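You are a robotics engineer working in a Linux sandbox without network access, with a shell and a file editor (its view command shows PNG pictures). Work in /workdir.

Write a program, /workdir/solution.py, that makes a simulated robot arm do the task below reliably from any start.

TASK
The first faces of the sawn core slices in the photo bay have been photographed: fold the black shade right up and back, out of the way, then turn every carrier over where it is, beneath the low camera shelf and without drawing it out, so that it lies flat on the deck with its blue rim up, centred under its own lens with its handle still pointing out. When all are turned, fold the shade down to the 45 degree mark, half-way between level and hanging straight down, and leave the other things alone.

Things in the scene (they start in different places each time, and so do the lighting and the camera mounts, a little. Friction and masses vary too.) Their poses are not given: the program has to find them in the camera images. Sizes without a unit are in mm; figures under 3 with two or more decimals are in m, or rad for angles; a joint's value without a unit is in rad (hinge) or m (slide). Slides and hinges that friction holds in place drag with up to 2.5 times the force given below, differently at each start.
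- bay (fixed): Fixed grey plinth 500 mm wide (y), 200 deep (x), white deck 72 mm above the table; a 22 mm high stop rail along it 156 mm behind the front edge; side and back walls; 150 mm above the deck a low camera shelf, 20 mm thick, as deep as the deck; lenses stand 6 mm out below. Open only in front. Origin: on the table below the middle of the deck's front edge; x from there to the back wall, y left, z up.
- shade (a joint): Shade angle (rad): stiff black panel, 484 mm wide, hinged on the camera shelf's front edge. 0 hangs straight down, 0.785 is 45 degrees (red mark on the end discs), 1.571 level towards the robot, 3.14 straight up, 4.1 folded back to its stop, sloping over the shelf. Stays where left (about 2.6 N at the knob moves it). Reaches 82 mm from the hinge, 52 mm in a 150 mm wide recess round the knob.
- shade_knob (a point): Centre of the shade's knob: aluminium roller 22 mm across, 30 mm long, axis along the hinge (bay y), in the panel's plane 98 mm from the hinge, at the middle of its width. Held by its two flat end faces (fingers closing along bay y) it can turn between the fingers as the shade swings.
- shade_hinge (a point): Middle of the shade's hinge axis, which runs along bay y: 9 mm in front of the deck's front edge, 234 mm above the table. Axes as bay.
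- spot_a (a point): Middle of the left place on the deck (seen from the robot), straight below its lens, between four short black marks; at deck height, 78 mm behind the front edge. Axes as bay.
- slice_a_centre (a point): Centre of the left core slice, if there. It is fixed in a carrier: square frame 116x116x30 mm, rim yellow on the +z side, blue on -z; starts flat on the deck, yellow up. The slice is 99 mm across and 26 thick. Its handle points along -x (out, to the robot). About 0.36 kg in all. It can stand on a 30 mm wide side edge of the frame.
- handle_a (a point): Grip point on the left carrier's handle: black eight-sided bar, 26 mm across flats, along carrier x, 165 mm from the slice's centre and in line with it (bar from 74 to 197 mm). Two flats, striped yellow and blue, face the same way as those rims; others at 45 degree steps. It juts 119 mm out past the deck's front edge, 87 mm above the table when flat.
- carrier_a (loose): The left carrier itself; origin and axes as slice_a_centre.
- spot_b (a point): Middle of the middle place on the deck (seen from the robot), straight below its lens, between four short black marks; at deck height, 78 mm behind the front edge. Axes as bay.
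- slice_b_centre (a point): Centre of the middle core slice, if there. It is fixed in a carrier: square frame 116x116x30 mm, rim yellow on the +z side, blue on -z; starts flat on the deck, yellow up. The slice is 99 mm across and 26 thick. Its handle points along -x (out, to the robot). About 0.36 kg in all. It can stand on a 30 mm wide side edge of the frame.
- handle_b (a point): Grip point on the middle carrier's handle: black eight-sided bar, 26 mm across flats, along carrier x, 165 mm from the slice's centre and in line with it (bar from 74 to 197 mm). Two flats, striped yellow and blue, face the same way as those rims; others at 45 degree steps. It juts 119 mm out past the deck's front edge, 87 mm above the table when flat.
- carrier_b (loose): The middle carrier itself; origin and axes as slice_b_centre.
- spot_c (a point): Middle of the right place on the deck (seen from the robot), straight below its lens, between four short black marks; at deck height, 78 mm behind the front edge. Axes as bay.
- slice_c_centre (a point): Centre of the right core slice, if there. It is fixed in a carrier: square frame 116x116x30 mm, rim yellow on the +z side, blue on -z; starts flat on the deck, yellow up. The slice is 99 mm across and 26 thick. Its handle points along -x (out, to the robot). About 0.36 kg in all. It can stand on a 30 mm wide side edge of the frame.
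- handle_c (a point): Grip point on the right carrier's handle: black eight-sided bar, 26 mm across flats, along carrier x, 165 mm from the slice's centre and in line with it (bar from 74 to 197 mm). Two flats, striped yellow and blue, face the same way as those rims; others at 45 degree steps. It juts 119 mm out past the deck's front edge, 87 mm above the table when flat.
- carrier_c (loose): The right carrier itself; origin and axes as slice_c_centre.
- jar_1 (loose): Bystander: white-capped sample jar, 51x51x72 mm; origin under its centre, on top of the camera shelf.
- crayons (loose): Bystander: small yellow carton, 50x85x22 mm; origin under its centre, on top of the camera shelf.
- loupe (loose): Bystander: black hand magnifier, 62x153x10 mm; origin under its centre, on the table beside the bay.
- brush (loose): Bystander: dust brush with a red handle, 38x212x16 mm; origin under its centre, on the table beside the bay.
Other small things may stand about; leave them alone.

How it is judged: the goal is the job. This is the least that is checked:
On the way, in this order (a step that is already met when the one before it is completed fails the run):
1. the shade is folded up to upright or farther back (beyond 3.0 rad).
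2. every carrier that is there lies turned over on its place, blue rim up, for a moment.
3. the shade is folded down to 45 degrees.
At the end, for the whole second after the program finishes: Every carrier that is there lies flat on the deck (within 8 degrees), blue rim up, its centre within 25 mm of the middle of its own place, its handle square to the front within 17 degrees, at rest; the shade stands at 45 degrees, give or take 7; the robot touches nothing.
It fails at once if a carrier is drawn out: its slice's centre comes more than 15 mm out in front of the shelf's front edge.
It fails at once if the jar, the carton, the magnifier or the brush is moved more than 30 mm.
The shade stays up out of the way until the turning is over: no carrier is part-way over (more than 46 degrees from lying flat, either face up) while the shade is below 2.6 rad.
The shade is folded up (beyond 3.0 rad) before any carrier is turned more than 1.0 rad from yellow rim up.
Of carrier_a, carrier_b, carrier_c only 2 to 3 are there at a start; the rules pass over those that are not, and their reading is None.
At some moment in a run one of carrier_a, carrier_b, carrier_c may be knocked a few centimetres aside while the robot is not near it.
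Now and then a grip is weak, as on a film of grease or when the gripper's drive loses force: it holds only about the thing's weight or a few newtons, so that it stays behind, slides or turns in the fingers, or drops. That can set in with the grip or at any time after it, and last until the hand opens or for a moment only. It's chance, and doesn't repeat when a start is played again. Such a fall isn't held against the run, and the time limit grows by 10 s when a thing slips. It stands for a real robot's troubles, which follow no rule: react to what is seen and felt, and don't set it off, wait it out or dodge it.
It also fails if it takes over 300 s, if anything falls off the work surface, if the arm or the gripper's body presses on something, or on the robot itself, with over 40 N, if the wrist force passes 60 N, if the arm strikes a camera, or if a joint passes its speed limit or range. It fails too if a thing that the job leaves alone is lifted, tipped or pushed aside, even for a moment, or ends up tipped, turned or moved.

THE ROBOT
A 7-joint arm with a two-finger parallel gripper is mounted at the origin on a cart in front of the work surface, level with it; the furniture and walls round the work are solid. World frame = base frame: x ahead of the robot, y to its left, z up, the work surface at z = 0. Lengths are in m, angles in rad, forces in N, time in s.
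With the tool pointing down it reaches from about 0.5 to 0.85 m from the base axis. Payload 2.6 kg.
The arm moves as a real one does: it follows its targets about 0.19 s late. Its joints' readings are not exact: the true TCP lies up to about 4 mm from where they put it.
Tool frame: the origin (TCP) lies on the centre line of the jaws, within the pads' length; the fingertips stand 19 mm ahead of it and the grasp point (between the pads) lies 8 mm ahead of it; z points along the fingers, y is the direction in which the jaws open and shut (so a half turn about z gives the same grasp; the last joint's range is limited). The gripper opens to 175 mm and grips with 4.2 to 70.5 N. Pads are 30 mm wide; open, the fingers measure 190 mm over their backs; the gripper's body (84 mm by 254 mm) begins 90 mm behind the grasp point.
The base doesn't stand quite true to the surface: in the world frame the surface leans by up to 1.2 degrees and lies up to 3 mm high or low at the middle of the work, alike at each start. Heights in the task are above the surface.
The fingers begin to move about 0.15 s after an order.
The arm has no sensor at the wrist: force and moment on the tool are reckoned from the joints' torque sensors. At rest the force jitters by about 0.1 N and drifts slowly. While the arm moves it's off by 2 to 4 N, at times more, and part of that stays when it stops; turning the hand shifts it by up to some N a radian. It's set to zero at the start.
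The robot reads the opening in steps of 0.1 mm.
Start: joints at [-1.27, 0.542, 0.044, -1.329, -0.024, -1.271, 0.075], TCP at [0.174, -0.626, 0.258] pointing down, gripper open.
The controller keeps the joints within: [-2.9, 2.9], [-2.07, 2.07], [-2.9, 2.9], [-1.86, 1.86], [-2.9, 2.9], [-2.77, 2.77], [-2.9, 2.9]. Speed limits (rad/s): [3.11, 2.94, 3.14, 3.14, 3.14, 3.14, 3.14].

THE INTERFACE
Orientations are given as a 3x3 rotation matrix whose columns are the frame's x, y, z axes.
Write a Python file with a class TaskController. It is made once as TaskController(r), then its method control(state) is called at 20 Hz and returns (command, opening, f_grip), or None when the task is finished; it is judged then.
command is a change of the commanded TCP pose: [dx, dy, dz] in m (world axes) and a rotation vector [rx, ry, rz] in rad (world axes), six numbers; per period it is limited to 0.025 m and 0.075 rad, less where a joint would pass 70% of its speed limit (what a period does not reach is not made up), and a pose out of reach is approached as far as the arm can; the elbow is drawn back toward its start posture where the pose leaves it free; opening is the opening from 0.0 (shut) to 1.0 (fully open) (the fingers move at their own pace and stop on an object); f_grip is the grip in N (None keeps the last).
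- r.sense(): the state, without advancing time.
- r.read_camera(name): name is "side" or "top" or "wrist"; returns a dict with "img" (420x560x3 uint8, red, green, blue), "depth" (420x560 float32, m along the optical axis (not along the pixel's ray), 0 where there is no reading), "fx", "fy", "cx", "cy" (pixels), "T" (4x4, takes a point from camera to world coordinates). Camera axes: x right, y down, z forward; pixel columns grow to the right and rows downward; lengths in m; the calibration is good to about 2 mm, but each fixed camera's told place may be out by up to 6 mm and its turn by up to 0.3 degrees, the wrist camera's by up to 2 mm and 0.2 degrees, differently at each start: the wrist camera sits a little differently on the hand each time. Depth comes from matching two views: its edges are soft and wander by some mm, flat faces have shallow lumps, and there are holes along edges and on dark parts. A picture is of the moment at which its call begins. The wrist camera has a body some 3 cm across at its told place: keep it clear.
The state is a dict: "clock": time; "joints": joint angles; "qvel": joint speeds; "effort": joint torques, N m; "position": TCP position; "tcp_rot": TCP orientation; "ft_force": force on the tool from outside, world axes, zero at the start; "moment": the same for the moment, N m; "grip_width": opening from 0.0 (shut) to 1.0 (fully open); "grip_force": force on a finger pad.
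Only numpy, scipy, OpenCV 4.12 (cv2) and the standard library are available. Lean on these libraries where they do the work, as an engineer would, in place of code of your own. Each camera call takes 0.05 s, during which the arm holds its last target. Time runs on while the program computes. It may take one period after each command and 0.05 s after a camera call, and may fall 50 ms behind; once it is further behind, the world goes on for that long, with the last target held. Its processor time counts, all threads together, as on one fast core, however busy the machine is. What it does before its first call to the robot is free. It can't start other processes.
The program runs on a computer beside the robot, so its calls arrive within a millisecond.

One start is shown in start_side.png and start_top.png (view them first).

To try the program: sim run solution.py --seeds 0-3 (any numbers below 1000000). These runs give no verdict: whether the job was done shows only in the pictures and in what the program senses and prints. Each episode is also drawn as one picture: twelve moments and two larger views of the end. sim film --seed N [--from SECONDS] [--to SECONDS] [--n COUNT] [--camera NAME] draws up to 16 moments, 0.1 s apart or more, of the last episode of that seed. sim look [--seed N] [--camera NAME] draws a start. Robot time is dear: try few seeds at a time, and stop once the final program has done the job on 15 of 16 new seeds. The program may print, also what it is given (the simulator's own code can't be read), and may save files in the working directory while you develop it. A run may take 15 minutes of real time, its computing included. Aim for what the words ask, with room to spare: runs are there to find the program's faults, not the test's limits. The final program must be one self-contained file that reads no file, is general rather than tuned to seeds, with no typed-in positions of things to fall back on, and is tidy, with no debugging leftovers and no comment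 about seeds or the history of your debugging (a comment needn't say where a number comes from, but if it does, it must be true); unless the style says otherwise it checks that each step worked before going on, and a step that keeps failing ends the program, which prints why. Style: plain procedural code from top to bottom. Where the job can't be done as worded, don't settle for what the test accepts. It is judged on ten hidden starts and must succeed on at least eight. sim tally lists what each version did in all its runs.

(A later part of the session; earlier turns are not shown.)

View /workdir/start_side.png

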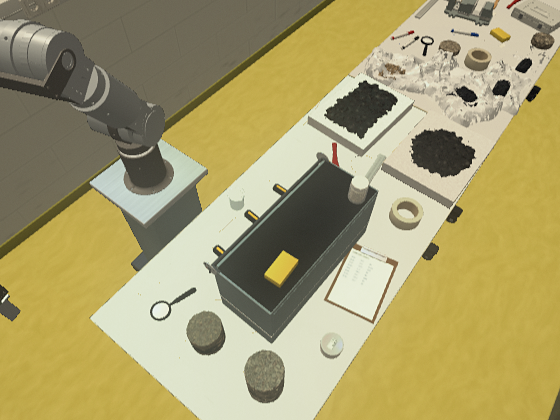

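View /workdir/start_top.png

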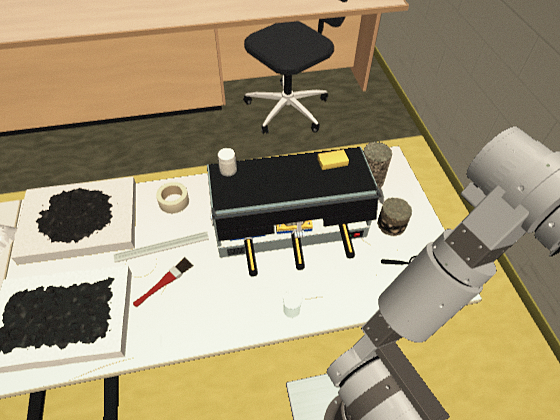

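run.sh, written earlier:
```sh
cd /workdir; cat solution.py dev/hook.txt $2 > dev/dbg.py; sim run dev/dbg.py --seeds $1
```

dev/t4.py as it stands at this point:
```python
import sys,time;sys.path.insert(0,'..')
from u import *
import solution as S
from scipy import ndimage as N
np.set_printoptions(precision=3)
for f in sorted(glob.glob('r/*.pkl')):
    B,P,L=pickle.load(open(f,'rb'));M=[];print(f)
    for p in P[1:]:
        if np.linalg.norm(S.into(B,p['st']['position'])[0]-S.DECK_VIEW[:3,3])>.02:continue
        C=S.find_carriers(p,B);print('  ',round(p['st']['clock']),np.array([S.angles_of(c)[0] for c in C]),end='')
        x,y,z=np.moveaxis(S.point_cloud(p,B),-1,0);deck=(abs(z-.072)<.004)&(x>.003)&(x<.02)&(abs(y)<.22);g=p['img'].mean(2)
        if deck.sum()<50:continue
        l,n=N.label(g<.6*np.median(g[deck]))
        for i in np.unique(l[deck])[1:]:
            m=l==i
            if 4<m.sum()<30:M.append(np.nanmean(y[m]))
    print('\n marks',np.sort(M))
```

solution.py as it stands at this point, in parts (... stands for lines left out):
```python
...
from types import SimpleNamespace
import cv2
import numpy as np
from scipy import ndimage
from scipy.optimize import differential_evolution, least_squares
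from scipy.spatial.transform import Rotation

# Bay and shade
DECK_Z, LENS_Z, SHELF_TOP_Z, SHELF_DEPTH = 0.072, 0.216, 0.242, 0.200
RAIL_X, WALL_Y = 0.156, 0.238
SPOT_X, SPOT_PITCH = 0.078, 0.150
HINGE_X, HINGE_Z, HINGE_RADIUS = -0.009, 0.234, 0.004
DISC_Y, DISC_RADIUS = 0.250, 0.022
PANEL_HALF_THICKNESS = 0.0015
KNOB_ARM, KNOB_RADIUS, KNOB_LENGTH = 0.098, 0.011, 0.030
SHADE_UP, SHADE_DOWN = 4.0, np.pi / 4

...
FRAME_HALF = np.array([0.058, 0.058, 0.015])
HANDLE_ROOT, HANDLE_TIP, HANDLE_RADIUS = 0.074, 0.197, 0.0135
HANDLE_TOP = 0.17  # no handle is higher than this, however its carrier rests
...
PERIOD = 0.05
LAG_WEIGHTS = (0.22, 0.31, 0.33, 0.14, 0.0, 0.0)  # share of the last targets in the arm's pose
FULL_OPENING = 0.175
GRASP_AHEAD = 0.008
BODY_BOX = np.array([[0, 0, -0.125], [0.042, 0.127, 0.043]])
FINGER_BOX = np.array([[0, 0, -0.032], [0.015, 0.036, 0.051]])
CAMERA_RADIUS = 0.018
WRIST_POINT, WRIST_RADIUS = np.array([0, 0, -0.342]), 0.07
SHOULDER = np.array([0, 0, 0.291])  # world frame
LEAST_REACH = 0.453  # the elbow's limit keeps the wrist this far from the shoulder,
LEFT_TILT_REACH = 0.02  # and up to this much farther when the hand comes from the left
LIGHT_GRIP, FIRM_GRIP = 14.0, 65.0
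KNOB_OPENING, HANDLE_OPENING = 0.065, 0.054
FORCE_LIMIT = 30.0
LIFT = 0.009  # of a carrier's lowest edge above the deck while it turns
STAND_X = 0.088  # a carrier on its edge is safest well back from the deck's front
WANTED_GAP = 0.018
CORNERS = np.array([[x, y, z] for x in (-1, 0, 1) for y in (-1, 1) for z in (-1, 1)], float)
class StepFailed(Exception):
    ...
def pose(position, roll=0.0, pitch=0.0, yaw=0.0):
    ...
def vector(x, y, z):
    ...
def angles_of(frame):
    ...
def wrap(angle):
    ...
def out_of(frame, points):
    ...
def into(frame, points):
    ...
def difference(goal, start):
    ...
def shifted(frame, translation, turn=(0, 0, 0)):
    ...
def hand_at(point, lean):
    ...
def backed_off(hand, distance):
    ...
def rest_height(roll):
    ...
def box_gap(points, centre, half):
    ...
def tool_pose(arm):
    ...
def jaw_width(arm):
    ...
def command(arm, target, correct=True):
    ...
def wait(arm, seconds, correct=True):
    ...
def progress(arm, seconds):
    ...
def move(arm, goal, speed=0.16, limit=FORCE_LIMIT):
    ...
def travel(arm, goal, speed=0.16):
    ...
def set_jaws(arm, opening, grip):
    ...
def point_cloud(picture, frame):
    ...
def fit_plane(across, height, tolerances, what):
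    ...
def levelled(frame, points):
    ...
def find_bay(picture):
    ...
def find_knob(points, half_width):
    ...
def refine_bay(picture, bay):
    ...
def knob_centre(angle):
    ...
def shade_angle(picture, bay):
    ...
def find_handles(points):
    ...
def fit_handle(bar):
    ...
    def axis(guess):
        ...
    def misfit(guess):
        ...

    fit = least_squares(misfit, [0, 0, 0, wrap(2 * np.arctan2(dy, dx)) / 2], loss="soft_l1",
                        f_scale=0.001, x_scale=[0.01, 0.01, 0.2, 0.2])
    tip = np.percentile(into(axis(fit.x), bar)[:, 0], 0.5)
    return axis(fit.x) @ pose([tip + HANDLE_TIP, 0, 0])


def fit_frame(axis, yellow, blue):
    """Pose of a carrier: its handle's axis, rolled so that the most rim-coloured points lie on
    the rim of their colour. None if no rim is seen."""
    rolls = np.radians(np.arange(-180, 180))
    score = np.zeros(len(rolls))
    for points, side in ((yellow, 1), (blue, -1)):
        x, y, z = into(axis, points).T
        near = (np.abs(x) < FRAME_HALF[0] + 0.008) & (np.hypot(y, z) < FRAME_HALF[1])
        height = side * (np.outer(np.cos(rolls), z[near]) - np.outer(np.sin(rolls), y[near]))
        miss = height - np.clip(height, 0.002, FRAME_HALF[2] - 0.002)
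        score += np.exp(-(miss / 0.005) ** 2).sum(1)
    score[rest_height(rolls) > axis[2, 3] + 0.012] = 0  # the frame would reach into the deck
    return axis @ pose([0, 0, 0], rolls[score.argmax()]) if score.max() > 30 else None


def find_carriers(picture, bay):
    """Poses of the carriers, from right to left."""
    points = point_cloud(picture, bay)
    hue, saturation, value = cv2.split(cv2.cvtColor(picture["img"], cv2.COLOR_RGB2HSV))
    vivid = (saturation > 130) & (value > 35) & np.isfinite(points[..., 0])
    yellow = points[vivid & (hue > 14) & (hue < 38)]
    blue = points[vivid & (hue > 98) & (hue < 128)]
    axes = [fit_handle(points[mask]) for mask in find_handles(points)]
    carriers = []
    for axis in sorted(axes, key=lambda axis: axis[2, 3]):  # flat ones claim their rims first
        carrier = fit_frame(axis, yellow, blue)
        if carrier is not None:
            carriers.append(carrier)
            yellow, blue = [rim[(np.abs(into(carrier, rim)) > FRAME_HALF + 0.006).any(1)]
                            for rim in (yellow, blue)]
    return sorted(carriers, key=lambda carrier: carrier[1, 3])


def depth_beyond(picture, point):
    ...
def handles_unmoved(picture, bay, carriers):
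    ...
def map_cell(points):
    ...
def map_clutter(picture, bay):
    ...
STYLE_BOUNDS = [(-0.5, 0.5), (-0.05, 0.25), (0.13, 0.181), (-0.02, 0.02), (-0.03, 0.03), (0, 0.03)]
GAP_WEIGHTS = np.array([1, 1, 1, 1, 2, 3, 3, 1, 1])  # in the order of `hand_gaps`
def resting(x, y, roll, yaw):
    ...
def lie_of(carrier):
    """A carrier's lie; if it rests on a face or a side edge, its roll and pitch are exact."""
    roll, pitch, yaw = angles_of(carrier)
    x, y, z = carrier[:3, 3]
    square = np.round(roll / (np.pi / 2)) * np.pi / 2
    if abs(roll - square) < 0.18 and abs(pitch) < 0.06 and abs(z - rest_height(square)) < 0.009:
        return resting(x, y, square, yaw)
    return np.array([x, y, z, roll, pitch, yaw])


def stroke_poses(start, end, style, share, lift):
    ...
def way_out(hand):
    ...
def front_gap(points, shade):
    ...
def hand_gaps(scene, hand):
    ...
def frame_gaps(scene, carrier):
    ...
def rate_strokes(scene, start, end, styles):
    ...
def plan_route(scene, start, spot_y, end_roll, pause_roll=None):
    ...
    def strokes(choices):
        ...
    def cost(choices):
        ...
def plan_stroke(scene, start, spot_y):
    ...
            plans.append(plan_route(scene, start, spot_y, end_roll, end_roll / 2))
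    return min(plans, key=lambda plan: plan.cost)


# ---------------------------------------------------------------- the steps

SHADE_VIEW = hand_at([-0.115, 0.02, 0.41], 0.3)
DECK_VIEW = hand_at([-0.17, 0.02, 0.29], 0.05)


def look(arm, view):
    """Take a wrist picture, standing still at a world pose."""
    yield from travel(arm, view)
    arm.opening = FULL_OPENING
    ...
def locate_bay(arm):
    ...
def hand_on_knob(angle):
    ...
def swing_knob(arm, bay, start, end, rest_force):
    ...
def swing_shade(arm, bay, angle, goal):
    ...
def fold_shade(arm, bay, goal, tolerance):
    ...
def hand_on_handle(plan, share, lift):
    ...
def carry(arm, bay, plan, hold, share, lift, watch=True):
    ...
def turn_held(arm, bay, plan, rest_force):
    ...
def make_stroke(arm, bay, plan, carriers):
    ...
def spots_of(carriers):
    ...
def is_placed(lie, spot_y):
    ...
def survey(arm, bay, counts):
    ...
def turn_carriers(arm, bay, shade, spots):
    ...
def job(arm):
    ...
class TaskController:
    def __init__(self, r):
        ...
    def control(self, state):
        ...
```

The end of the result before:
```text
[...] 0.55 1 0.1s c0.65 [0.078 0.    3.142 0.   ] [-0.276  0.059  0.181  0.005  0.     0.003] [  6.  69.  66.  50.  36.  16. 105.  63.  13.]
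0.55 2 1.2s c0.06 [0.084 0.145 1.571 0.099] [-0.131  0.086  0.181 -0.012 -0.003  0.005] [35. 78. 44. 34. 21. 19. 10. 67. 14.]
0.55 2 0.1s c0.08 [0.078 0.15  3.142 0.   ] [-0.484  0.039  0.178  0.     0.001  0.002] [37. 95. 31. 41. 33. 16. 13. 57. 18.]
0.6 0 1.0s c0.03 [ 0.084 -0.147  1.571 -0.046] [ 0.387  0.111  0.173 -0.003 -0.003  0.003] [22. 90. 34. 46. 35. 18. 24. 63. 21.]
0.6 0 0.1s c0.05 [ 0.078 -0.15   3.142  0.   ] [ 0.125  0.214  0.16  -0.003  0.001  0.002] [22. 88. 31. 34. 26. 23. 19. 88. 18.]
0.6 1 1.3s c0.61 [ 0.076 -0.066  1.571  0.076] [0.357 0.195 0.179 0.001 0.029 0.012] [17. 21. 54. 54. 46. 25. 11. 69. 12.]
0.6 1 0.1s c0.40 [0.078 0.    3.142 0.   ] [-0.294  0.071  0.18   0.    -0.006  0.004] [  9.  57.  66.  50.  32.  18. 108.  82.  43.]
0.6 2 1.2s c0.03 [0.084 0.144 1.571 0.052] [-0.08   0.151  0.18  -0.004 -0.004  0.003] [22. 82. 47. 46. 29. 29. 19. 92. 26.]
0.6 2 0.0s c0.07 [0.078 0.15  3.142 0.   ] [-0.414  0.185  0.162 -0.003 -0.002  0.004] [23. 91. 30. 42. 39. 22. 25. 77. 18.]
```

```bash
cd /workdir; sed -i 's/SPOT_PITCH = 0.078, 0.150/SPOT_PITCH = 0.078, 0.152/' solution.py; sh dev/run.sh 6,7,9,12 | cut -c1-190
```

```text
seed 6: ran (114.14 s, 1.14 s of it while the program computed)
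  peaks (forces smoothed over 0.04 s; joint_speed as a share of its limit): {'wrist_N': 12.18, 'joint_speed': 0.53}
  printed:
    5.6 refine_bay [ 0.554  0.107  0.005  0.017 -0.013  0.098]
    6.8 shade_angle 0.514
    18.7 shade_angle 3.907
    19.9 shade_angle 3.992
    21.6    swing_shade maxF 19.0 w 175.0..65.0
    23.6 shade_angle 3.988
    25.4 find_carriers [ 0.086  0.007  0.087  0.    -0.005 -0.037] [ 0.09   0.17   0.087 -0.035 -0.003 -0.091]
    26.6 find_carriers [ 0.085  0.007  0.087  0.    -0.008 -0.04 ] [ 0.092  0.171  0.086 -0.052  0.003 -0.081]
    26.6 plan_stroke [ 0.084 -0.004  1.571 -0.067] [ 0.321  0.06   0.178 -0.006 -0.012  0.005] cost 0.06 room 16.7
    38.2    turn_held maxF 8.8 w 26.7..26.7
    43.4 find_carriers [ 0.086 -0.     0.129  1.571 -0.001 -0.069] [ 0.091  0.17   0.086 -0.07   0.002 -0.092]
    43.4 plan_stroke [0.078 0.    3.142 0.   ] [ 0.087  0.067  0.181  0.002 -0.005  0.007] cost 0.09 room 14.6
    54.8    turn_held maxF 9.6 w 25.8..25.8
    59.8 find_carriers [ 0.078  0.001  0.087 -3.142 -0.003 -0.007] [ 0.09   0.17   0.086 -0.052  0.    -0.089]
    59.8 plan_stroke [ 0.084  0.152 -1.571  0.158] [-0.48   0.078  0.178 -0.014 -0.009  0.002] cost 0.21 room 16.7
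    71.8    turn_held maxF 11.0 w 26.7..26.5
    76.9 find_carriers [ 0.08   0.001  0.087 -3.142 -0.004 -0.006] [ 0.086  0.143  0.13  -1.658 -0.003  0.14 ]
    76.9 plan_stroke [ 0.078  0.152 -3.142  0.   ] [-0.143  0.107  0.18  -0.007  0.001  0.003] cost 0.06 room 17.3
    88.5    turn_held maxF 9.6 w 26.0..26.1
    93.3 find_carriers [ 0.08   0.002  0.087 -3.142 -0.002 -0.003] [ 0.076  0.144  0.086  3.142 -0.    -0.01 ]
    94.9 shade_angle 3.986
    106.4 shade_angle 0.87
    107.7 shade_angle 0.776
    109.3    swing_shade maxF 15.7 w 175.0..65.0
    111.2 shade_angle 0.79
    done: 2 carriers turned, shade at 45.3 degrees
    log 276620
seed 7: ran (113.42 s, 2.02 s of it while the program computed)
  peaks (forces smoothed over 0.04 s; joint_speed as a share of its limit): {'wrist_N': 9.11, 'joint_speed': 0.54}
  printed:
    5.3 refine_bay [ 0.551  0.034  0.002  0.017 -0.011 -0.003]
    6.5 shade_angle 0.537
    18.4 shade_angle 4.007
    20.1    swing_shade maxF 10.4 w 175.0..65.0
    22.0 shade_angle 4.001
    23.9 find_carriers [0.081 0.009 0.087 0.    0.001 0.014] [ 0.083  0.159  0.087  0.    -0.     0.008]
    25.1 find_carriers [0.079 0.01  0.087 0.    0.001 0.019] [ 0.083  0.158  0.086  0.    -0.     0.004]
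    25.1 plan_stroke [ 0.083 -0.018  1.571 -0.099] [ 0.366  0.04   0.179 -0.     0.004  0.003] cost 0.10 room 16.5
    37.1    turn_held maxF 6.8 w 26.7..26.7
    42.2 find_carriers [ 0.083 -0.012  0.129  1.431  0.001 -0.08 ] [ 0.034  0.139  0.09  -0.017 -0.025  0.1  ]
    42.2 plan_stroke [0.078 0.    3.142 0.   ] [ 0.082  0.068  0.18   0.004 -0.021  0.009] cost 0.11 room 13.6
    53.7    turn_held maxF 8.7 w 25.7..25.7
    58.7 find_carriers [ 0.082  0.002  0.087  3.142 -0.002 -0.001] [ 0.034  0.139  0.09   0.    -0.026  0.102]
    58.7 plan_stroke [0.084 0.155 1.571 0.1  ] [-0.216  0.1    0.163 -0.001  0.005  0.001] cost 0.07 room 17.1
    72.0    turn_held maxF 9.1 w 26.4..26.3
    75.9 find_carriers [ 0.081  0.003  0.087  3.142 -0.002  0.006] [ 0.084  0.155  0.129  1.518 -0.001  0.098]
    75.9 plan_stroke [0.078 0.152 3.142 0.   ] [-0.5    0.011  0.181 -0.002  0.002  0.005] cost 0.10 room 14.3
    88.5    turn_held maxF 9.2 w 26.5..26.5
    92.3 find_carriers [ 0.08   0.003  0.087  3.142 -0.004  0.006] [ 0.079  0.152  0.087  3.142 -0.002  0.005]
    93.9 shade_angle 3.999
    105.7 shade_angle 0.818
    106.9 shade_angle 0.787
    108.6    swing_shade maxF 10.0 w 175.0..65.0
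    110.4 shade_angle 0.806
    done: 2 carriers turned, shade at 46.2 degrees
    log 097786
seed 9: ran (148.77 s, 2.92 s of it while the program computed)
  peaks (forces smoothed over 0.04 s; joint_speed as a share of its limit): {'wrist_N': 11.01, 'joint_speed': 0.4}
  printed:
    5.2 refine_bay [ 0.592  0.035 -0.001  0.016 -0.015  0.07 ]
    6.3 shade_angle 0.495
    18.4 shade_angle 3.922
    19.6 shade_angle 3.995
    21.2    swing_shade maxF 13.1 w 175.0..65.0
    23.2 shade_angle 4.008
    24.8 find_carriers [ 0.086 -0.145  0.089  0.    -0.006 -0.042] [ 0.08  -0.002  0.089  0.    -0.003 -0.08 ] [ 0.088  0.161  0.089 -0.017 -0.004 -0.071]
    25.9 find_carriers [ 0.086 -0.145  0.089 -0.    -0.004 -0.045] [ 0.08  -0.001  0.089  0.    -0.002 -0.069] [ 0.086  0.161  0.088 -0.017 -0.003 -0.074]
    25.9 plan_stroke [ 0.08  -0.097 -1.571 -0.097] [-0.306  0.162  0.181  0.002 -0.002  0.01 ] cost 0.25 room 13.2
    38.6    turn_held maxF 9.1 w 26.7..26.5
    43.4 find_carriers [ 0.041 -0.063  0.133 -1.676 -0.02  -0.142] [ 0.078  0.001  0.088 -0.     0.002 -0.113] [ 0.087  0.161  0.089 -0.017 -0.005 -0.075]
    43.4 plan_stroke [ 0.078 -0.152 -3.142  0.   ] [ 0.33   0.056  0.172 -0.004 -0.003  0.001] cost 0.31 room 16.3
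    55.9    turn_held maxF 7.7 w 26.7..26.7
    59.9 find_carriers [ 0.078 -0.156  0.089 -3.142 -0.002  0.003] [ 0.08   0.003  0.087 -0.017  0.005 -0.113] [ 0.087  0.161  0.087 -0.035  0.005 -0.076]
    59.9 plan_stroke [ 0.076  0.07  -1.571 -0.006] [-0.232  0.109  0.181 -0.    -0.002  0.003] cost 0.34 room 10.0
    72.5    turn_held maxF 9.1 w 26.4..26.1
    77.2 find_carriers [ 0.078 -0.156  0.089  3.142 -0.005 -0.   ] [ 0.076  0.061  0.132 -1.606 -0.005 -0.023] [ 0.085  0.16   0.089 -0.017 -0.004 -0.079]
    77.2 plan_stroke [ 0.078 -0.    -3.142  0.   ] [ 0.249  0.126  0.18   0.007 -0.002  0.001] cost 0.21 room 8.4
    89.3    turn_held maxF 7.4 w 26.4..26.4
    93.3 find_carriers [ 0.078 -0.155  0.089  3.142  0.     0.008] [ 0.075 -0.004  0.089  3.142 -0.003 -0.001] [ 0.087  0.161  0.089 -0.017 -0.005 -0.076]
    93.3 plan_stroke [ 0.083  0.15  -1.571  0.061] [-0.345  0.078  0.179 -0.006  0.002  0.002] cost 0.06 room 16.8
    105.4    turn_held maxF 9.1 w 26.7..26.7
    110.3 find_carriers [ 0.078 -0.155  0.088  3.142  0.     0.01 ] [ 0.076 -0.004  0.089 -3.142 -0.005 -0.002]
    111.7 find_carriers [ 0.08  -0.156  0.088  3.142 -0.002  0.005] [ 0.077 -0.002  0.087  3.142  0.007  0.009] [ 0.084  0.147  0.131 -1.71  -0.003  0.057]
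    111.7 plan_stroke [ 0.078  0.152 -3.142  0.   ] [-0.123  0.189  0.163 -0.     0.005  0.002] cost 0.05 room 17.5
    123.2    turn_held maxF 9.3 w 26.0..26.0
    127.9 find_carriers [ 0.078 -0.156  0.089  3.142 -0.002  0.002] [ 0.078 -0.003  0.088  3.142 -0.002  0.004] [ 0.079  0.148  0.088  3.142 -0.002 -0.002]
    129.5 shade_angle 4.008
    141.0 shade_angle 0.88
    142.2 shade_angle 0.771
    143.9    swing_shade maxF 12.5 w 175.0..65.0
    145.7 shade_angle 0.758
    done: 3 carriers turned, shade at 43.4 degrees
    log 387352
seed 12: ran (147.55 s, 2.5 s of it while the program computed)
  peaks (forces smoothed over 0.04 s; joint_speed as a share of its limit): {'wrist_N': 10.2, 'joint_speed': 0.48}
  printed:
    5.2 refine_bay [ 0.577  0.05   0.002  0.021 -0.01  -0.102]
    6.3 shade_angle 0.518
    18.2 shade_angle 3.952
    19.4 shade_angle 3.992
    21.1    swing_shade maxF 12.1 w 175.0..65.0
    23.1 shade_angle 3.995
    24.6 find_carriers [ 0.074 -0.141  0.087  0.     0.002  0.011] [ 0.082 -0.     0.087  0.    -0.001 -0.038] [ 0.098  0.165  0.088  0.017 -0.007 -0.039]
    25.8 find_carriers [ 0.077 -0.143  0.087 -0.    -0.    -0.001] [ 0.081 -0.     0.086 -0.     0.006 -0.038] [ 0.097  0.163  0.087  0.052 -0.002 -0.054]
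    25.8 plan_stroke [ 0.084 -0.15  -1.571 -0.1  ] [ 0.136  0.084  0.18  -0.01  -0.003  0.003] cost 0.04 room 16.9
    39.1    turn_held maxF 7.2 w 26.1..26.1
    43.1 find_carriers [ 0.081 -0.155  0.13  -1.466  0.001 -0.112] [ 0.082  0.     0.086  0.     0.008 -0.037] [ 0.096  0.167  0.087 -0.017 -0.003 -0.033]
    43.1 plan_stroke [ 0.078 -0.152 -3.142  0.   ] [ 0.374  0.035  0.174 -0.005  0.     0.002] cost 0.06 room 17.9
    55.8    turn_held maxF 6.1 w 26.7..26.7
    59.8 find_carriers [ 0.077 -0.156  0.088  3.142  0.001 -0.018] [ 0.081  0.002  0.087  0.     0.005 -0.025] [ 0.098  0.165  0.087  0.017  0.002 -0.043]
    59.8 plan_stroke [ 0.071 -0.07   1.571  0.015] [0.338 0.095 0.18  0.006 0.025 0.009] cost 0.57 room 15.1
    71.8    turn_held maxF 6.0 w 26.7..26.7
    76.9 find_carriers [ 0.078 -0.156  0.088  3.142 -0.004 -0.011] [ 0.074 -0.069  0.13   1.606 -0.     0.018] [ 0.097  0.166  0.087  0.017  0.001 -0.036]
    76.9 plan_stroke [ 0.078 -0.     3.142  0.   ] [-0.316  0.039  0.181 -0.001 -0.019  0.006] cost 0.39 room 8.4
    89.2    turn_held maxF 5.0 w 26.5..26.7
    93.2 find_carriers [ 0.077 -0.155  0.088  3.142 -0.001 -0.007] [ 0.078 -0.001  0.087  3.142  0.001 -0.007] [ 0.097  0.165  0.087 -0.035 -0.003 -0.041]
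    93.2 plan_stroke [ 0.084  0.147 -1.571  0.106] [-0.459  0.137  0.178 -0.018 -0.006  0.002] cost 0.20 room 18.5
    105.2    turn_held maxF 5.8 w 26.7..26.7
    110.3 find_carriers [ 0.077 -0.157  0.088  3.142 -0.003 -0.019] [ 0.08  -0.002  0.087  3.142  0.004 -0.013] [ 0.085  0.141  0.13  -1.658 -0.003  0.093]
    110.3 plan_stroke [ 0.078  0.152 -3.142  0.   ] [-0.119  0.097  0.18  -0.008  0.001  0.003] cost 0.06 room 17.2
    122.0    turn_held maxF 5.5 w 25.8..26.0
    126.7 find_carriers [ 0.077 -0.157  0.088  3.142 -0.    -0.018] [ 0.079 -0.001  0.088  3.142 -0.003 -0.009] [ 0.08   0.149  0.088  3.142 -0.003 -0.001]
    128.3 shade_angle 3.994
    139.7 shade_angle 0.865
    141.0 shade_angle 0.781
    142.7    swing_shade maxF 10.3 w 175.0..65.0
    144.5 shade_angle 0.766
    done: 3 carriers turned, shade at 43.9 degrees
    log 291169
seed 6 drawn, picture: /workdir/pics/film_24_6.png
seed 7 drawn, picture: /workdir/pics/film_24_7.png
seed 9 drawn, picture: /workdir/pics/film_24_9.png
seed 12 drawn, picture: /workdir/pics/film_24_12.png
4 run
```

```bash
cd /workdir; python3 - <<'E'
s=open('solution.py').read()
def R(a,b):
    global s
    assert a in s,a; s=s.replace(a,b)
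a=s.index('def fit_frame');b=s.index('def find_carriers')
s=s[:a]+'''def fit_frame(axis, yellow, blue):
    """Pose of a carrier: its handle's axis, rolled so that the most coloured points lie on the
    rim or the handle's stripe of their colour. None if too few do."""
    rolls = np.radians(np.arange(-180, 180))
    score = 5 * np.cos(2 * rolls) ** 2  # in doubt it rests on a face or a side edge
    for points, side in ((yellow, 1), (blue, -1)):
        local = into(axis, points)
        x, y, z = local[np.hypot(local[:, 1], local[:, 2]) < FRAME_HALF[1]].T
        height = side * (np.outer(np.cos(rolls), z) - np.outer(np.sin(rolls), y))
        rim = height[:, np.abs(x) < FRAME_HALF[0] + 0.008]
        score += np.exp(-((rim - np.clip(rim, 0.002, FRAME_HALF[2] - 0.002)) / 0.005) ** 2).sum(1)
        stripe = height[:, (x < -HANDLE_ROOT) & (np.hypot(y, z) < 1.5 * HANDLE_RADIUS)]
        score += 0.5 * (stripe > 0.002).sum(1)
    score[rest_height(rolls) > axis[2, 3] + 0.012] = 0  # the frame would reach into the deck
    return axis @ pose([0, 0, 0], rolls[score.argmax()]) if score.max() > 25 else None


'''+s[b:]
R('hand_at([-0.17, 0.02, 0.29], 0.05)','hand_at([-0.187, 0.02, 0.27], 0.0)')
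R('abs(roll - square) < 0.18','abs(roll - square) < 0.22')
open('solution.py','w').write(s)
E
cd dev; sed -i 's/>.02:continue/>.04:continue/' t4.py; python3 t4.py | grep -v marks | cut -c1-420
cat > weak.txt <<'E'

_cmd=command;_W=dict(n=0,t=None)
def command(arm,target,correct=True):
    d,o,g=_cmd(arm,target,correct)
    if arm.opening==0 and _W['t'] is None:_W['t']=arm.state['clock'];_W['n']+=1
    if arm.opening>0:_W['t']=None;_W['on']=False
    k=int(abs(_D['P'][0]['T'][0,3])*1e7)%2
    when=[{1:3.,3:3.5,6:2.5,9:5.8},{2:5.6,5:1.,8:4.5,11:4.}][k].get(_W['n'])
    if _W['t'] and when and arm.state['clock']>_W['t']+when:
        if not _W.get('on'):print(_t(),'WEAK')
        _W['on']=True;g=4.2
    return d,o,g
_T2=TaskController
class TaskController(_T2):
    def control(s,st):
        if _W.get('on') and _W['n']%2==0 and st['grip_force']>1: st=dict(st,grip_force=s.arm.grip)
        return super().control(st)
E
sh run.sh 2,9,12,13 dev/weak.txt | cut -c1-190
```

```text
r/092888.pkl
   25 [-0.017  0.     0.   ]   26 [0. 0. 0.]   44 [1.553 0.    0.   ]   57 [ 0.    -0.017  0.   ]   74 [-1.536 -0.017  0.   ]   91 [ 3.142 -0.017 -0.   ]   108 [3.124 1.571 0.   ]   124 [3.142 3.124 0.   ]   139 [3.142 3.142 0.017]   152 [3.142 3.142 0.017]   169 [-3.142  3.142  1.518]   185 [3.142 3.142 3.142]   205 [3.142 3.142 3.142]
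r/097786.pkl
   24 [0. 0.]   25 [0. 0.]   42 [ 1.484 -0.017]   59 [3.142 0.   ]   76 [3.142 1.518]   92 [3.142 3.142]   112 [ 3.142 -3.142]
r/245944.pkl
   25 [ 0.017  0.    -0.017]   26 [ 0.  0. -0.]   43 [ 1.641 -0.017  0.   ]   59 [ 3.142  0.    -0.017]   71 [-3.124 -0.017 -0.017]   87 [3.142 1.571 0.   ]   102 [3.142 3.142 0.   ]   118 [3.142 3.142 1.518]   134 [3.142 3.124 3.142]   154 [3.142 3.142 3.142]
r/276620.pkl
   25 [ 0.    -0.035]   27 [ 0.    -0.052]   43 [ 1.571 -0.07 ]   60 [-3.142 -0.052]   77 [-3.142 -1.658]   93 [-3.142  3.142]   113 [3.142 3.142]
r/291169.pkl
   25 [0.    0.    0.017]   26 [-0.    -0.     0.052]   43 [-1.466  0.    -0.017]   60 [3.142 0.    0.017]   77 [3.142 1.606 0.017]   93 [ 3.142  3.142 -0.035]   110 [ 3.142  3.142 -1.658]   127 [3.142 3.142 3.142]   146 [-3.142 -3.142  3.142]
r/329972.pkl
   25 [0. 0.]   26 [0.017 0.   ]   44 [1.623 0.   ]   60 [3.142 0.   ]   77 [3.142 1.553]   93 [-3.142  3.142]   113 [3.142 3.142]
r/352413.pkl
   25 [ 0.    -0.017]   26 [ 0.    -0.017]   44 [ 1.641 -0.017]   60 [ 3.142 -0.017]   77 [ 3.142 -1.571]   93 [3.142 3.142]   113 [3.142 3.142]
r/387352.pkl
   25 [ 0.     0.    -0.017]   26 [-0.     0.    -0.017]   43 [-1.676 -0.    -0.017]   60 [-3.142 -0.017 -0.035]   77 [ 3.142 -1.606 -0.017]   93 [ 3.142  3.142 -0.017]   110 [ 3.142 -3.142 -1.693]   128 [3.142 3.142 3.142]   147 [3.142 3.142 3.142]
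seed 2: ran (205.42 s, 4.82 s of it while the program computed)
  peaks (forces smoothed over 0.04 s; joint_speed as a share of its limit): {'wrist_N': 15.52, 'joint_speed': 0.52}
  printed:
    5.2 refine_bay [ 0.557  0.038  0.002  0.019 -0.01  -0.126]
    6.3 shade_angle 0.456
    12.8 WEAK
    the knob slipped or stuck
    17.6    swing_shade maxF 12.5 w 175.0..65.0
    19.2 shade_angle 2.966
    25.9 shade_angle 3.964
    27.1 shade_angle 4.0
    28.8    swing_shade maxF 10.7 w 174.9..65.0
    30.7 shade_angle 4.0
    32.8 find_carriers [ 0.081 -0.157  0.088  0.035 -0.002  0.063] [ 0.083 -0.001  0.087  0.035 -0.003 -0.012] [ 0.085  0.142  0.087 -0.017 -0.002 -0.04 ]
    33.9 find_carriers [ 0.082 -0.157  0.087  0.052  0.002  0.068] [ 0.084 -0.003  0.088  0.017 -0.005 -0.021] [ 0.085  0.142  0.087 -0.052 -0.003 -0.037]
    33.9 plan_stroke [ 0.082 -0.157  1.571 -0.147] [ 0.491 -0.039  0.181 -0.01  -0.002  0.005] cost 0.17 room 12.6
    42.3 WEAK
    the carrier slipped or stuck
    45.6    turn_held maxF 6.3 w 26.5..0.5
    49.9 find_carriers [ 0.077 -0.171  0.087 -0.07  -0.002 -0.181] [ 0.081 -0.     0.087  0.035 -0.002 -0.005] [ 0.083  0.143  0.086  0.    -0.001 -0.028]
    49.9 plan_stroke [ 0.082 -0.154  1.571 -0.127] [ 0.496  0.039  0.174 -0.002  0.017  0.008] cost 0.27 room 15.0
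    61.8    turn_held maxF 5.9 w 26.5..26.4
    67.5 find_carriers [ 0.054 -0.112  0.13   1.588  0.    -0.124] [ 0.084 -0.001  0.087  0.035  0.    -0.015] [ 0.083  0.143  0.086 -0.017  0.001 -0.03 ]
    67.5 plan_stroke [ 0.078 -0.152  3.142  0.   ] [ 0.099  0.065  0.181  0.016 -0.023  0.012] cost 0.16 room 11.9
    79.0    turn_held maxF 10.6 w 25.8..25.6
    84.2 find_carriers [ 0.081 -0.152  0.086  3.142  0.005 -0.006] [ 0.084 -0.001  0.087  0.035 -0.005 -0.014] [ 0.084  0.142  0.087 -0.017 -0.002 -0.035]
    84.2 plan_stroke [ 0.066  0.069 -1.571  0.024] [-0.499  0.015  0.18  -0.008 -0.02   0.006] cost 2.62 room 6.4
    91.2 WEAK
    the carrier slipped or stuck
    93.4    turn_held maxF 4.8 w 26.5..27.6
    96.9 find_carriers [ 0.08  -0.151  0.087  3.107  0.001  0.002] [ 0.082 -0.002  0.087 -0.    -0.005 -0.024] [ 0.083  0.143  0.086 -0.017  0.002 -0.033]
    96.9 plan_stroke [0.066 0.069 1.571 0.039] [0.26  0.012 0.181 0.01  0.011 0.014] cost 2.62 room 3.8
    109.2    turn_held maxF 6.1 w 26.4..26.4
    114.0 find_carriers [ 0.079 -0.152  0.086  3.142  0.005 -0.003] [ 0.068  0.068  0.129  1.466 -0.001  0.034] [ 0.083  0.144  0.085  0.     0.002 -0.025]
    114.0 plan_stroke [ 0.078 -0.     3.142  0.   ] [-0.5    0.     0.181 -0.003 -0.029  0.004] cost 1.15 room 6.4
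    126.6    turn_held maxF 7.4 w 26.5..26.5
    130.2 find_carriers [ 0.081 -0.151  0.087  3.124  0.001  0.   ] [ 0.078 -0.001  0.087 -3.124 -0.002  0.003] [ 0.083  0.143  0.086  0.    -0.    -0.03 ]
    130.2 plan_stroke [ 0.084  0.167 -1.571  0.176] [-0.493  0.067  0.175 -0.007 -0.001  0.003] cost 0.08 room 17.2
    140.5 WEAK
    the carrier slipped or stuck
    146.5    turn_held maxF 7.1 w 26.5..25.0
    150.4 find_carriers [ 0.08  -0.152  0.087  3.142 -0.002 -0.003] [ 0.079 -0.002  0.087 -3.124 -0.002 -0.001] [ 0.084  0.141  0.086 -0.052  0.001 -0.051]
    150.4 plan_stroke [ 0.084  0.177 -1.571  0.17 ] [-0.472  0.048  0.178 -0.008 -0.003  0.004] cost 0.09 room 16.6
    162.2    turn_held maxF 6.3 w 26.7..26.7
    167.4 find_carriers [ 0.081 -0.152  0.087  3.107  0.001 -0.003] [ 0.08  -0.002  0.087 -3.124 -0.002  0.001] [ 0.083  0.168  0.129 -1.623  0.001  0.15 ]
    167.4 plan_stroke [ 0.078  0.152 -3.142  0.   ] [-0.155  0.084  0.18  -0.01   0.005  0.003] cost 0.07 room 14.9
    178.9    turn_held maxF 6.6 w 26.1..26.1
    183.9 find_carriers [ 0.081 -0.154  0.087  3.124 -0.001 -0.016] [ 0.08  -0.003  0.087  3.142 -0.003 -0.008] [ 0.08   0.142  0.086  3.124  0.001 -0.026]
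    185.6 shade_angle 4.0
    197.4 shade_angle 0.855
    198.6 shade_angle 0.78
    200.3    swing_shade maxF 10.6 w 175.0..65.0
    202.1 shade_angle 0.785
    done: 3 carriers turned, shade at 45.0 degrees
    log 245944
seed 9: ran (126.6 s, 4.0 s of it while the program computed)
  peaks (forces smoothed over 0.04 s; joint_speed as a share of its limit): {'wrist_N': 12.84, 'joint_speed': 0.41}
  printed:
    5.2 refine_bay [ 0.592  0.035 -0.001  0.016 -0.015  0.07 ]
    6.3 shade_angle 0.495
    12.8 WEAK
    the knob slipped or stuck
    16.6    swing_shade maxF 11.9 w 175.0..65.0
    18.1 shade_angle 2.471
    25.7 shade_angle 3.942
    26.9 shade_angle 3.996
    28.6    swing_shade maxF 14.9 w 174.9..65.0
    30.5 shade_angle 4.007
    32.4 find_carriers [ 0.086 -0.144  0.089  0.     0.001 -0.03 ] [ 0.079 -0.001  0.088  0.017 -0.001 -0.069] [ 0.088  0.163  0.088 -0.     0.001 -0.058]
    33.5 find_carriers [ 0.086 -0.144  0.089  0.     0.001 -0.031] [ 0.079 -0.001  0.088  0.017  0.    -0.069] [ 0.088  0.161  0.088  0.    -0.    -0.069]
    33.5 plan_stroke [ 0.075 -0.099  1.571 -0.109] [ 0.425  0.103  0.179 -0.007  0.01   0.001] cost 0.21 room 17.2
    41.9 WEAK
    the carrier slipped or stuck
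    45.2    turn_held maxF 7.8 w 26.7..23.9
    49.2 find_carriers [ 0.04  -0.135  0.096 -0.    -0.046 -0.363] [ 0.078  0.007  0.088 -0.035 -0.    -0.071] [ 0.088  0.163  0.088  0.    -0.002 -0.058]
    49.2 plan_stroke [ 0.083 -0.129 -1.571 -0.164] [ 0.17   0.095  0.178  0.001 -0.     0.001] cost 0.07 room 16.8
    the carrier slipped or stuck
    63.1    turn_held maxF 7.3 w 27.1..26.3
    68.2 find_carriers [ 0.032 -0.158  0.097  0.017 -0.054 -0.515] [ 0.078  0.006  0.088 -0.052  0.004 -0.076] [ 0.087  0.163  0.088 -0.     0.002 -0.059]
    68.2 plan_stroke [ 0.074 -0.126 -1.571 -0.11 ] [ 0.214 -0.024  0.175  0.002  0.012  0.002] cost 0.28 room 14.6
    81.8    turn_held maxF 7.5 w 26.9..26.3
    85.7 find_carriers [ 0.07  -0.129  0.132 -1.518 -0.    -0.135] [ 0.078  0.006  0.088  0.017  0.002 -0.076] [ 0.088  0.163  0.088  0.    -0.003 -0.058]
    85.7 plan_stroke [ 0.078 -0.152 -3.142  0.   ] [ 0.358  0.037  0.179 -0.004 -0.002  0.002] cost 0.06 room 19.6
    93.3 WEAK
    the carrier slipped or stuck
    99.1    turn_held maxF 6.0 w 26.7..22.3
    103.1 find_carriers [ 0.078 -0.155  0.09  -3.142 -0.004  0.041] [ 0.079  0.006  0.088 -0.017  0.002 -0.07 ] [ 0.089  0.162  0.088  0.     0.001 -0.065]
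    103.1 plan_stroke [ 0.076  0.07  -1.571 -0.02 ] [-0.245  0.132  0.181  0.004 -0.014  0.007] cost 0.27 room 11.6
    115.6    turn_held maxF 8.8 w 26.4..26.4
    120.3 find_carriers [ 0.078 -0.155  0.089 -3.107  0.     0.042] [ 0.088  0.163  0.088 -0.    -0.001 -0.056]
    121.7 find_carriers [ 0.077 -0.154  0.088  3.142  0.     0.049] [ 0.088  0.163  0.088 -0.122 -0.002 -0.062]
    123.7 find_carriers [ 0.079 -0.155  0.089 -3.124 -0.003  0.04 ] [ 0.089  0.163  0.09   0.    -0.007 -0.059]
    125.1 find_carriers [ 0.079 -0.154  0.089 -3.107 -0.004  0.043] [ 0.088  0.163  0.088  0.     0.    -0.058]
    stopped: wrong number of carriers seen on the deck: 2
    log 387352
seed 12: ran (199.68 s, 4.68 s of it while the program computed)
  peaks (forces smoothed over 0.04 s; joint_speed as a share of its limit): {'wrist_N': 10.56, 'joint_speed': 0.55}
  printed:
    5.2 refine_bay [ 0.577  0.05   0.002  0.021 -0.01  -0.102]
    6.3 shade_angle 0.518
    18.2 shade_angle 3.952
    19.4 shade_angle 3.992
    21.1    swing_shade maxF 12.1 w 175.0..65.0
    23.1 shade_angle 3.995
    24.9 find_carriers [ 0.076 -0.143  0.088 -0.    -0.002 -0.002] [ 0.079 -0.     0.088  0.017 -0.002 -0.039] [ 0.097  0.164  0.087  0.    -0.002 -0.048]
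    26.1 find_carriers [ 0.076 -0.144  0.088 -0.017 -0.002 -0.007] [ 0.08   0.     0.087  0.017  0.    -0.034] [ 0.096  0.163  0.087  0.    -0.004 -0.051]
    26.1 plan_stroke [ 0.084 -0.143 -1.571 -0.099] [ 0.085  0.101  0.181 -0.001 -0.005  0.002] cost 0.04 room 16.4
    37.4 WEAK
    the carrier slipped or stuck
    43.3    turn_held maxF 6.4 w 25.8..26.7
    48.4 find_carriers [ 0.076 -0.143  0.088  0.    -0.006 -0.012] [ 0.082 -0.001  0.087  0.     0.004 -0.041] [ 0.096  0.164  0.087  0.     0.    -0.051]
    48.4 plan_stroke [ 0.083 -0.158  1.571 -0.084] [ 0.372  0.03   0.18  -0.009 -0.002  0.001] cost 0.04 room 15.9
    60.5    turn_held maxF 6.6 w 26.7..26.7
    65.8 find_carriers [ 0.084 -0.158  0.131  1.588 -0.002 -0.086] [ 0.081  0.001  0.087  0.017  0.001 -0.029] [ 0.096  0.164  0.087  0.     0.001 -0.045]
    65.8 plan_stroke [ 0.078 -0.152  3.142  0.   ] [ 0.127  0.106  0.175 -0.002 -0.     0.001] cost 0.05 room 17.4
    77.3    turn_held maxF 10.6 w 26.0..25.6
    82.5 find_carriers [ 0.082 -0.155  0.088  3.089 -0.001 -0.024] [ 0.081  0.     0.087  0.017  0.001 -0.034] [ 0.096  0.164  0.087  0.    -0.003 -0.044]
    82.5 plan_stroke [ 0.072 -0.07   1.571 -0.022] [ 0.343  0.089  0.174 -0.005  0.003  0.016] cost 0.68 room 14.4
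    88.1 WEAK
    the carrier slipped or stuck
    89.8    turn_held maxF 2.5 w 26.7..27.7
    93.5 find_carriers [ 0.082 -0.155  0.087  3.089  0.002 -0.021] [ 0.081 -0.002  0.087 -0.035  0.003 -0.044] [ 0.097  0.166  0.087 -0.    -0.004 -0.034]
    93.5 plan_stroke [ 0.071 -0.069  1.571 -0.004] [0.324 0.103 0.176 0.005 0.01  0.008] cost 0.63 room 13.8
    105.5    turn_held maxF 6.1 w 26.9..26.7
    110.6 find_carriers [ 0.082 -0.153  0.088  3.107 -0.003 -0.016] [ 0.073 -0.062  0.13   1.641  0.002  0.035] [ 0.096  0.166  0.088  0.    -0.005 -0.039]
    110.6 plan_stroke [ 0.078 -0.     3.142  0.   ] [-0.312  0.041  0.181  0.006 -0.009  0.005] cost 0.39 room 8.1
    122.8    turn_held maxF 4.9 w 26.5..26.5
    126.9 find_carriers [ 0.082 -0.154  0.088  3.107 -0.002 -0.021] [0.078 0.001 0.086 3.142 0.005 0.006] [ 0.096  0.164  0.087 -0.     0.    -0.047]
    126.9 plan_stroke [ 0.085  0.159 -1.571  0.073] [-0.418  0.145  0.176 -0.019 -0.002  0.   ] cost 0.19 room 16.1
    135.9 WEAK
    the carrier slipped or stuck
    140.7    turn_held maxF 5.3 w 26.7..0.5
    144.8 find_carriers [ 0.081 -0.154  0.088  3.072 -0.    -0.018] [ 0.079  0.     0.087 -3.124  0.002  0.002] [ 0.07   0.139  0.087  0.035 -0.001  0.146]
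    144.8 plan_stroke [0.084 0.163 1.571 0.047] [-0.182  0.071  0.176 -0.008  0.001  0.002] cost 0.04 room 22.8
    157.7    turn_held maxF 6.0 w 26.2..26.2
    161.7 find_carriers [ 0.081 -0.154  0.088  3.089  0.001 -0.022] [ 0.078  0.     0.087 -3.124  0.002  0.004] [ 0.085  0.161  0.13   1.571 -0.003  0.035]
    161.7 plan_stroke [0.078 0.152 3.142 0.   ] [-0.445  0.084  0.181 -0.002  0.004  0.004] cost 0.07 room 17.1
    174.2    turn_held maxF 4.7 w 26.7..26.7
    178.0 find_carriers [ 0.082 -0.154  0.088  3.072  0.001 -0.018] [ 0.077 -0.     0.088  3.124 -0.002 -0.003] [ 0.081  0.151  0.087 -3.124 -0.001 -0.005]
    179.8 shade_angle 3.99
    187.6 WEAK
    191.6 shade_angle 0.92
    192.9 shade_angle 0.783
    194.6    swing_shade maxF 10.6 w 175.0..65.0
    196.5 shade_angle 0.775
    done: 3 carriers turned, shade at 44.4 degrees
    log 291169
seed 13: ran (146.67 s, 2.62 s of it while the program computed)
  peaks (forces smoothed over 0.04 s; joint_speed as a share of its limit): {'wrist_N': 10.31, 'joint_speed': 0.39}
  printed:
    5.5 refine_bay [ 0.593  0.093  0.002  0.018 -0.013 -0.076]
    6.7 shade_angle 0.299
    19.2 shade_angle 3.917
    20.4 shade_angle 3.997
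    22.1    swing_shade maxF 12.8 w 175.0..65.0
    24.1 shade_angle 4.006
    25.9 find_carriers [ 0.088 -0.007  0.088  0.    -0.002 -0.055] [ 0.086  0.153  0.088 -0.017 -0.002  0.057]
    27.1 find_carriers [ 0.088 -0.006  0.089 -0.    -0.006 -0.05 ] [ 0.086  0.153  0.087 -0.035  0.002  0.052]
    27.1 plan_stroke [ 0.084 -0.048  1.571 -0.049] [ 0.405  0.066  0.181 -0.013 -0.006  0.004] cost 0.10 room 15.8
    37.0 WEAK
    the carrier slipped or stuck
    42.9    turn_held maxF 11.6 w 26.7..23.9
    46.5 find_carriers [ 0.09  -0.014  0.089  0.    -0.008 -0.048] [ 0.087  0.154  0.087 -0.017  0.001  0.062]
    46.5 plan_stroke [ 0.083  0.005  1.571 -0.04 ] [ 0.373  0.062  0.181 -0.007 -0.003  0.003] cost 0.09 room 16.1
    58.2    turn_held maxF 10.8 w 26.7..26.7
    63.3 find_carriers [ 0.084  0.172  0.088 -0.035 -0.005 -0.106]
    64.7 find_carriers [ 0.084  0.011  0.131  1.553 -0.002  0.001] [ 0.086  0.174  0.088 -0.035 -0.004 -0.086]
    64.7 plan_stroke [ 0.078 -0.     3.142  0.   ] [ 0.183  0.074  0.181 -0.002  0.     0.004] cost 0.06 room 16.1
    76.1    turn_held maxF 10.6 w 26.2..26.2
    81.1 find_carriers [ 0.08  -0.001  0.088  3.124  0.001  0.006] [ 0.083  0.172  0.088 -0.017 -0.003 -0.102]
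    81.1 plan_stroke [ 0.084  0.143 -1.571  0.062] [-0.258  0.09   0.176 -0.008 -0.017  0.003] cost 0.13 room 17.0
    86.7 WEAK
    the carrier slipped or stuck
    88.3    turn_held maxF 6.0 w 26.5..27.6
    92.3 find_carriers [ 0.08  -0.002  0.088  3.142 -0.002 -0.004] [ 0.084  0.173  0.088 -0.035 -0.004 -0.091]
    92.3 plan_stroke [ 0.084  0.149 -1.571  0.061] [-0.323  0.101  0.177 -0.007 -0.013  0.004] cost 0.14 room 21.9
    104.2    turn_held maxF 7.0 w 26.7..26.7
    109.1 find_carriers [ 0.079 -0.002  0.088  3.107  0.001 -0.002] [ 0.085  0.143  0.131 -1.571 -0.005  0.049]
    109.1 plan_stroke [ 0.078  0.152 -3.142  0.   ] [-0.097  0.114  0.18  -0.002 -0.003  0.003] cost 0.05 room 17.2
    120.7    turn_held maxF 9.2 w 25.8..25.8
    125.4 find_carriers [ 0.082 -0.001  0.088  3.089 -0.001  0.009] [ 0.079  0.146  0.087  3.124  0.002 -0.004]
    127.2 shade_angle 4.009
    135.2 WEAK
    138.7 shade_angle 0.913
    140.0 shade_angle 0.798
    141.7    swing_shade maxF 11.6 w 175.0..65.0
    143.5 shade_angle 0.793
    done: 2 carriers turned, shade at 45.5 degrees
    log 092763
seed 2 drawn, picture: /workdir/pics/film_28_2.png
seed 9 drawn, picture: /workdir/pics/film_28_9.png
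seed 12 drawn, picture: /workdir/pics/film_28_12.png
seed 13 drawn, picture: /workdir/pics/film_28_13.png
4 run
```

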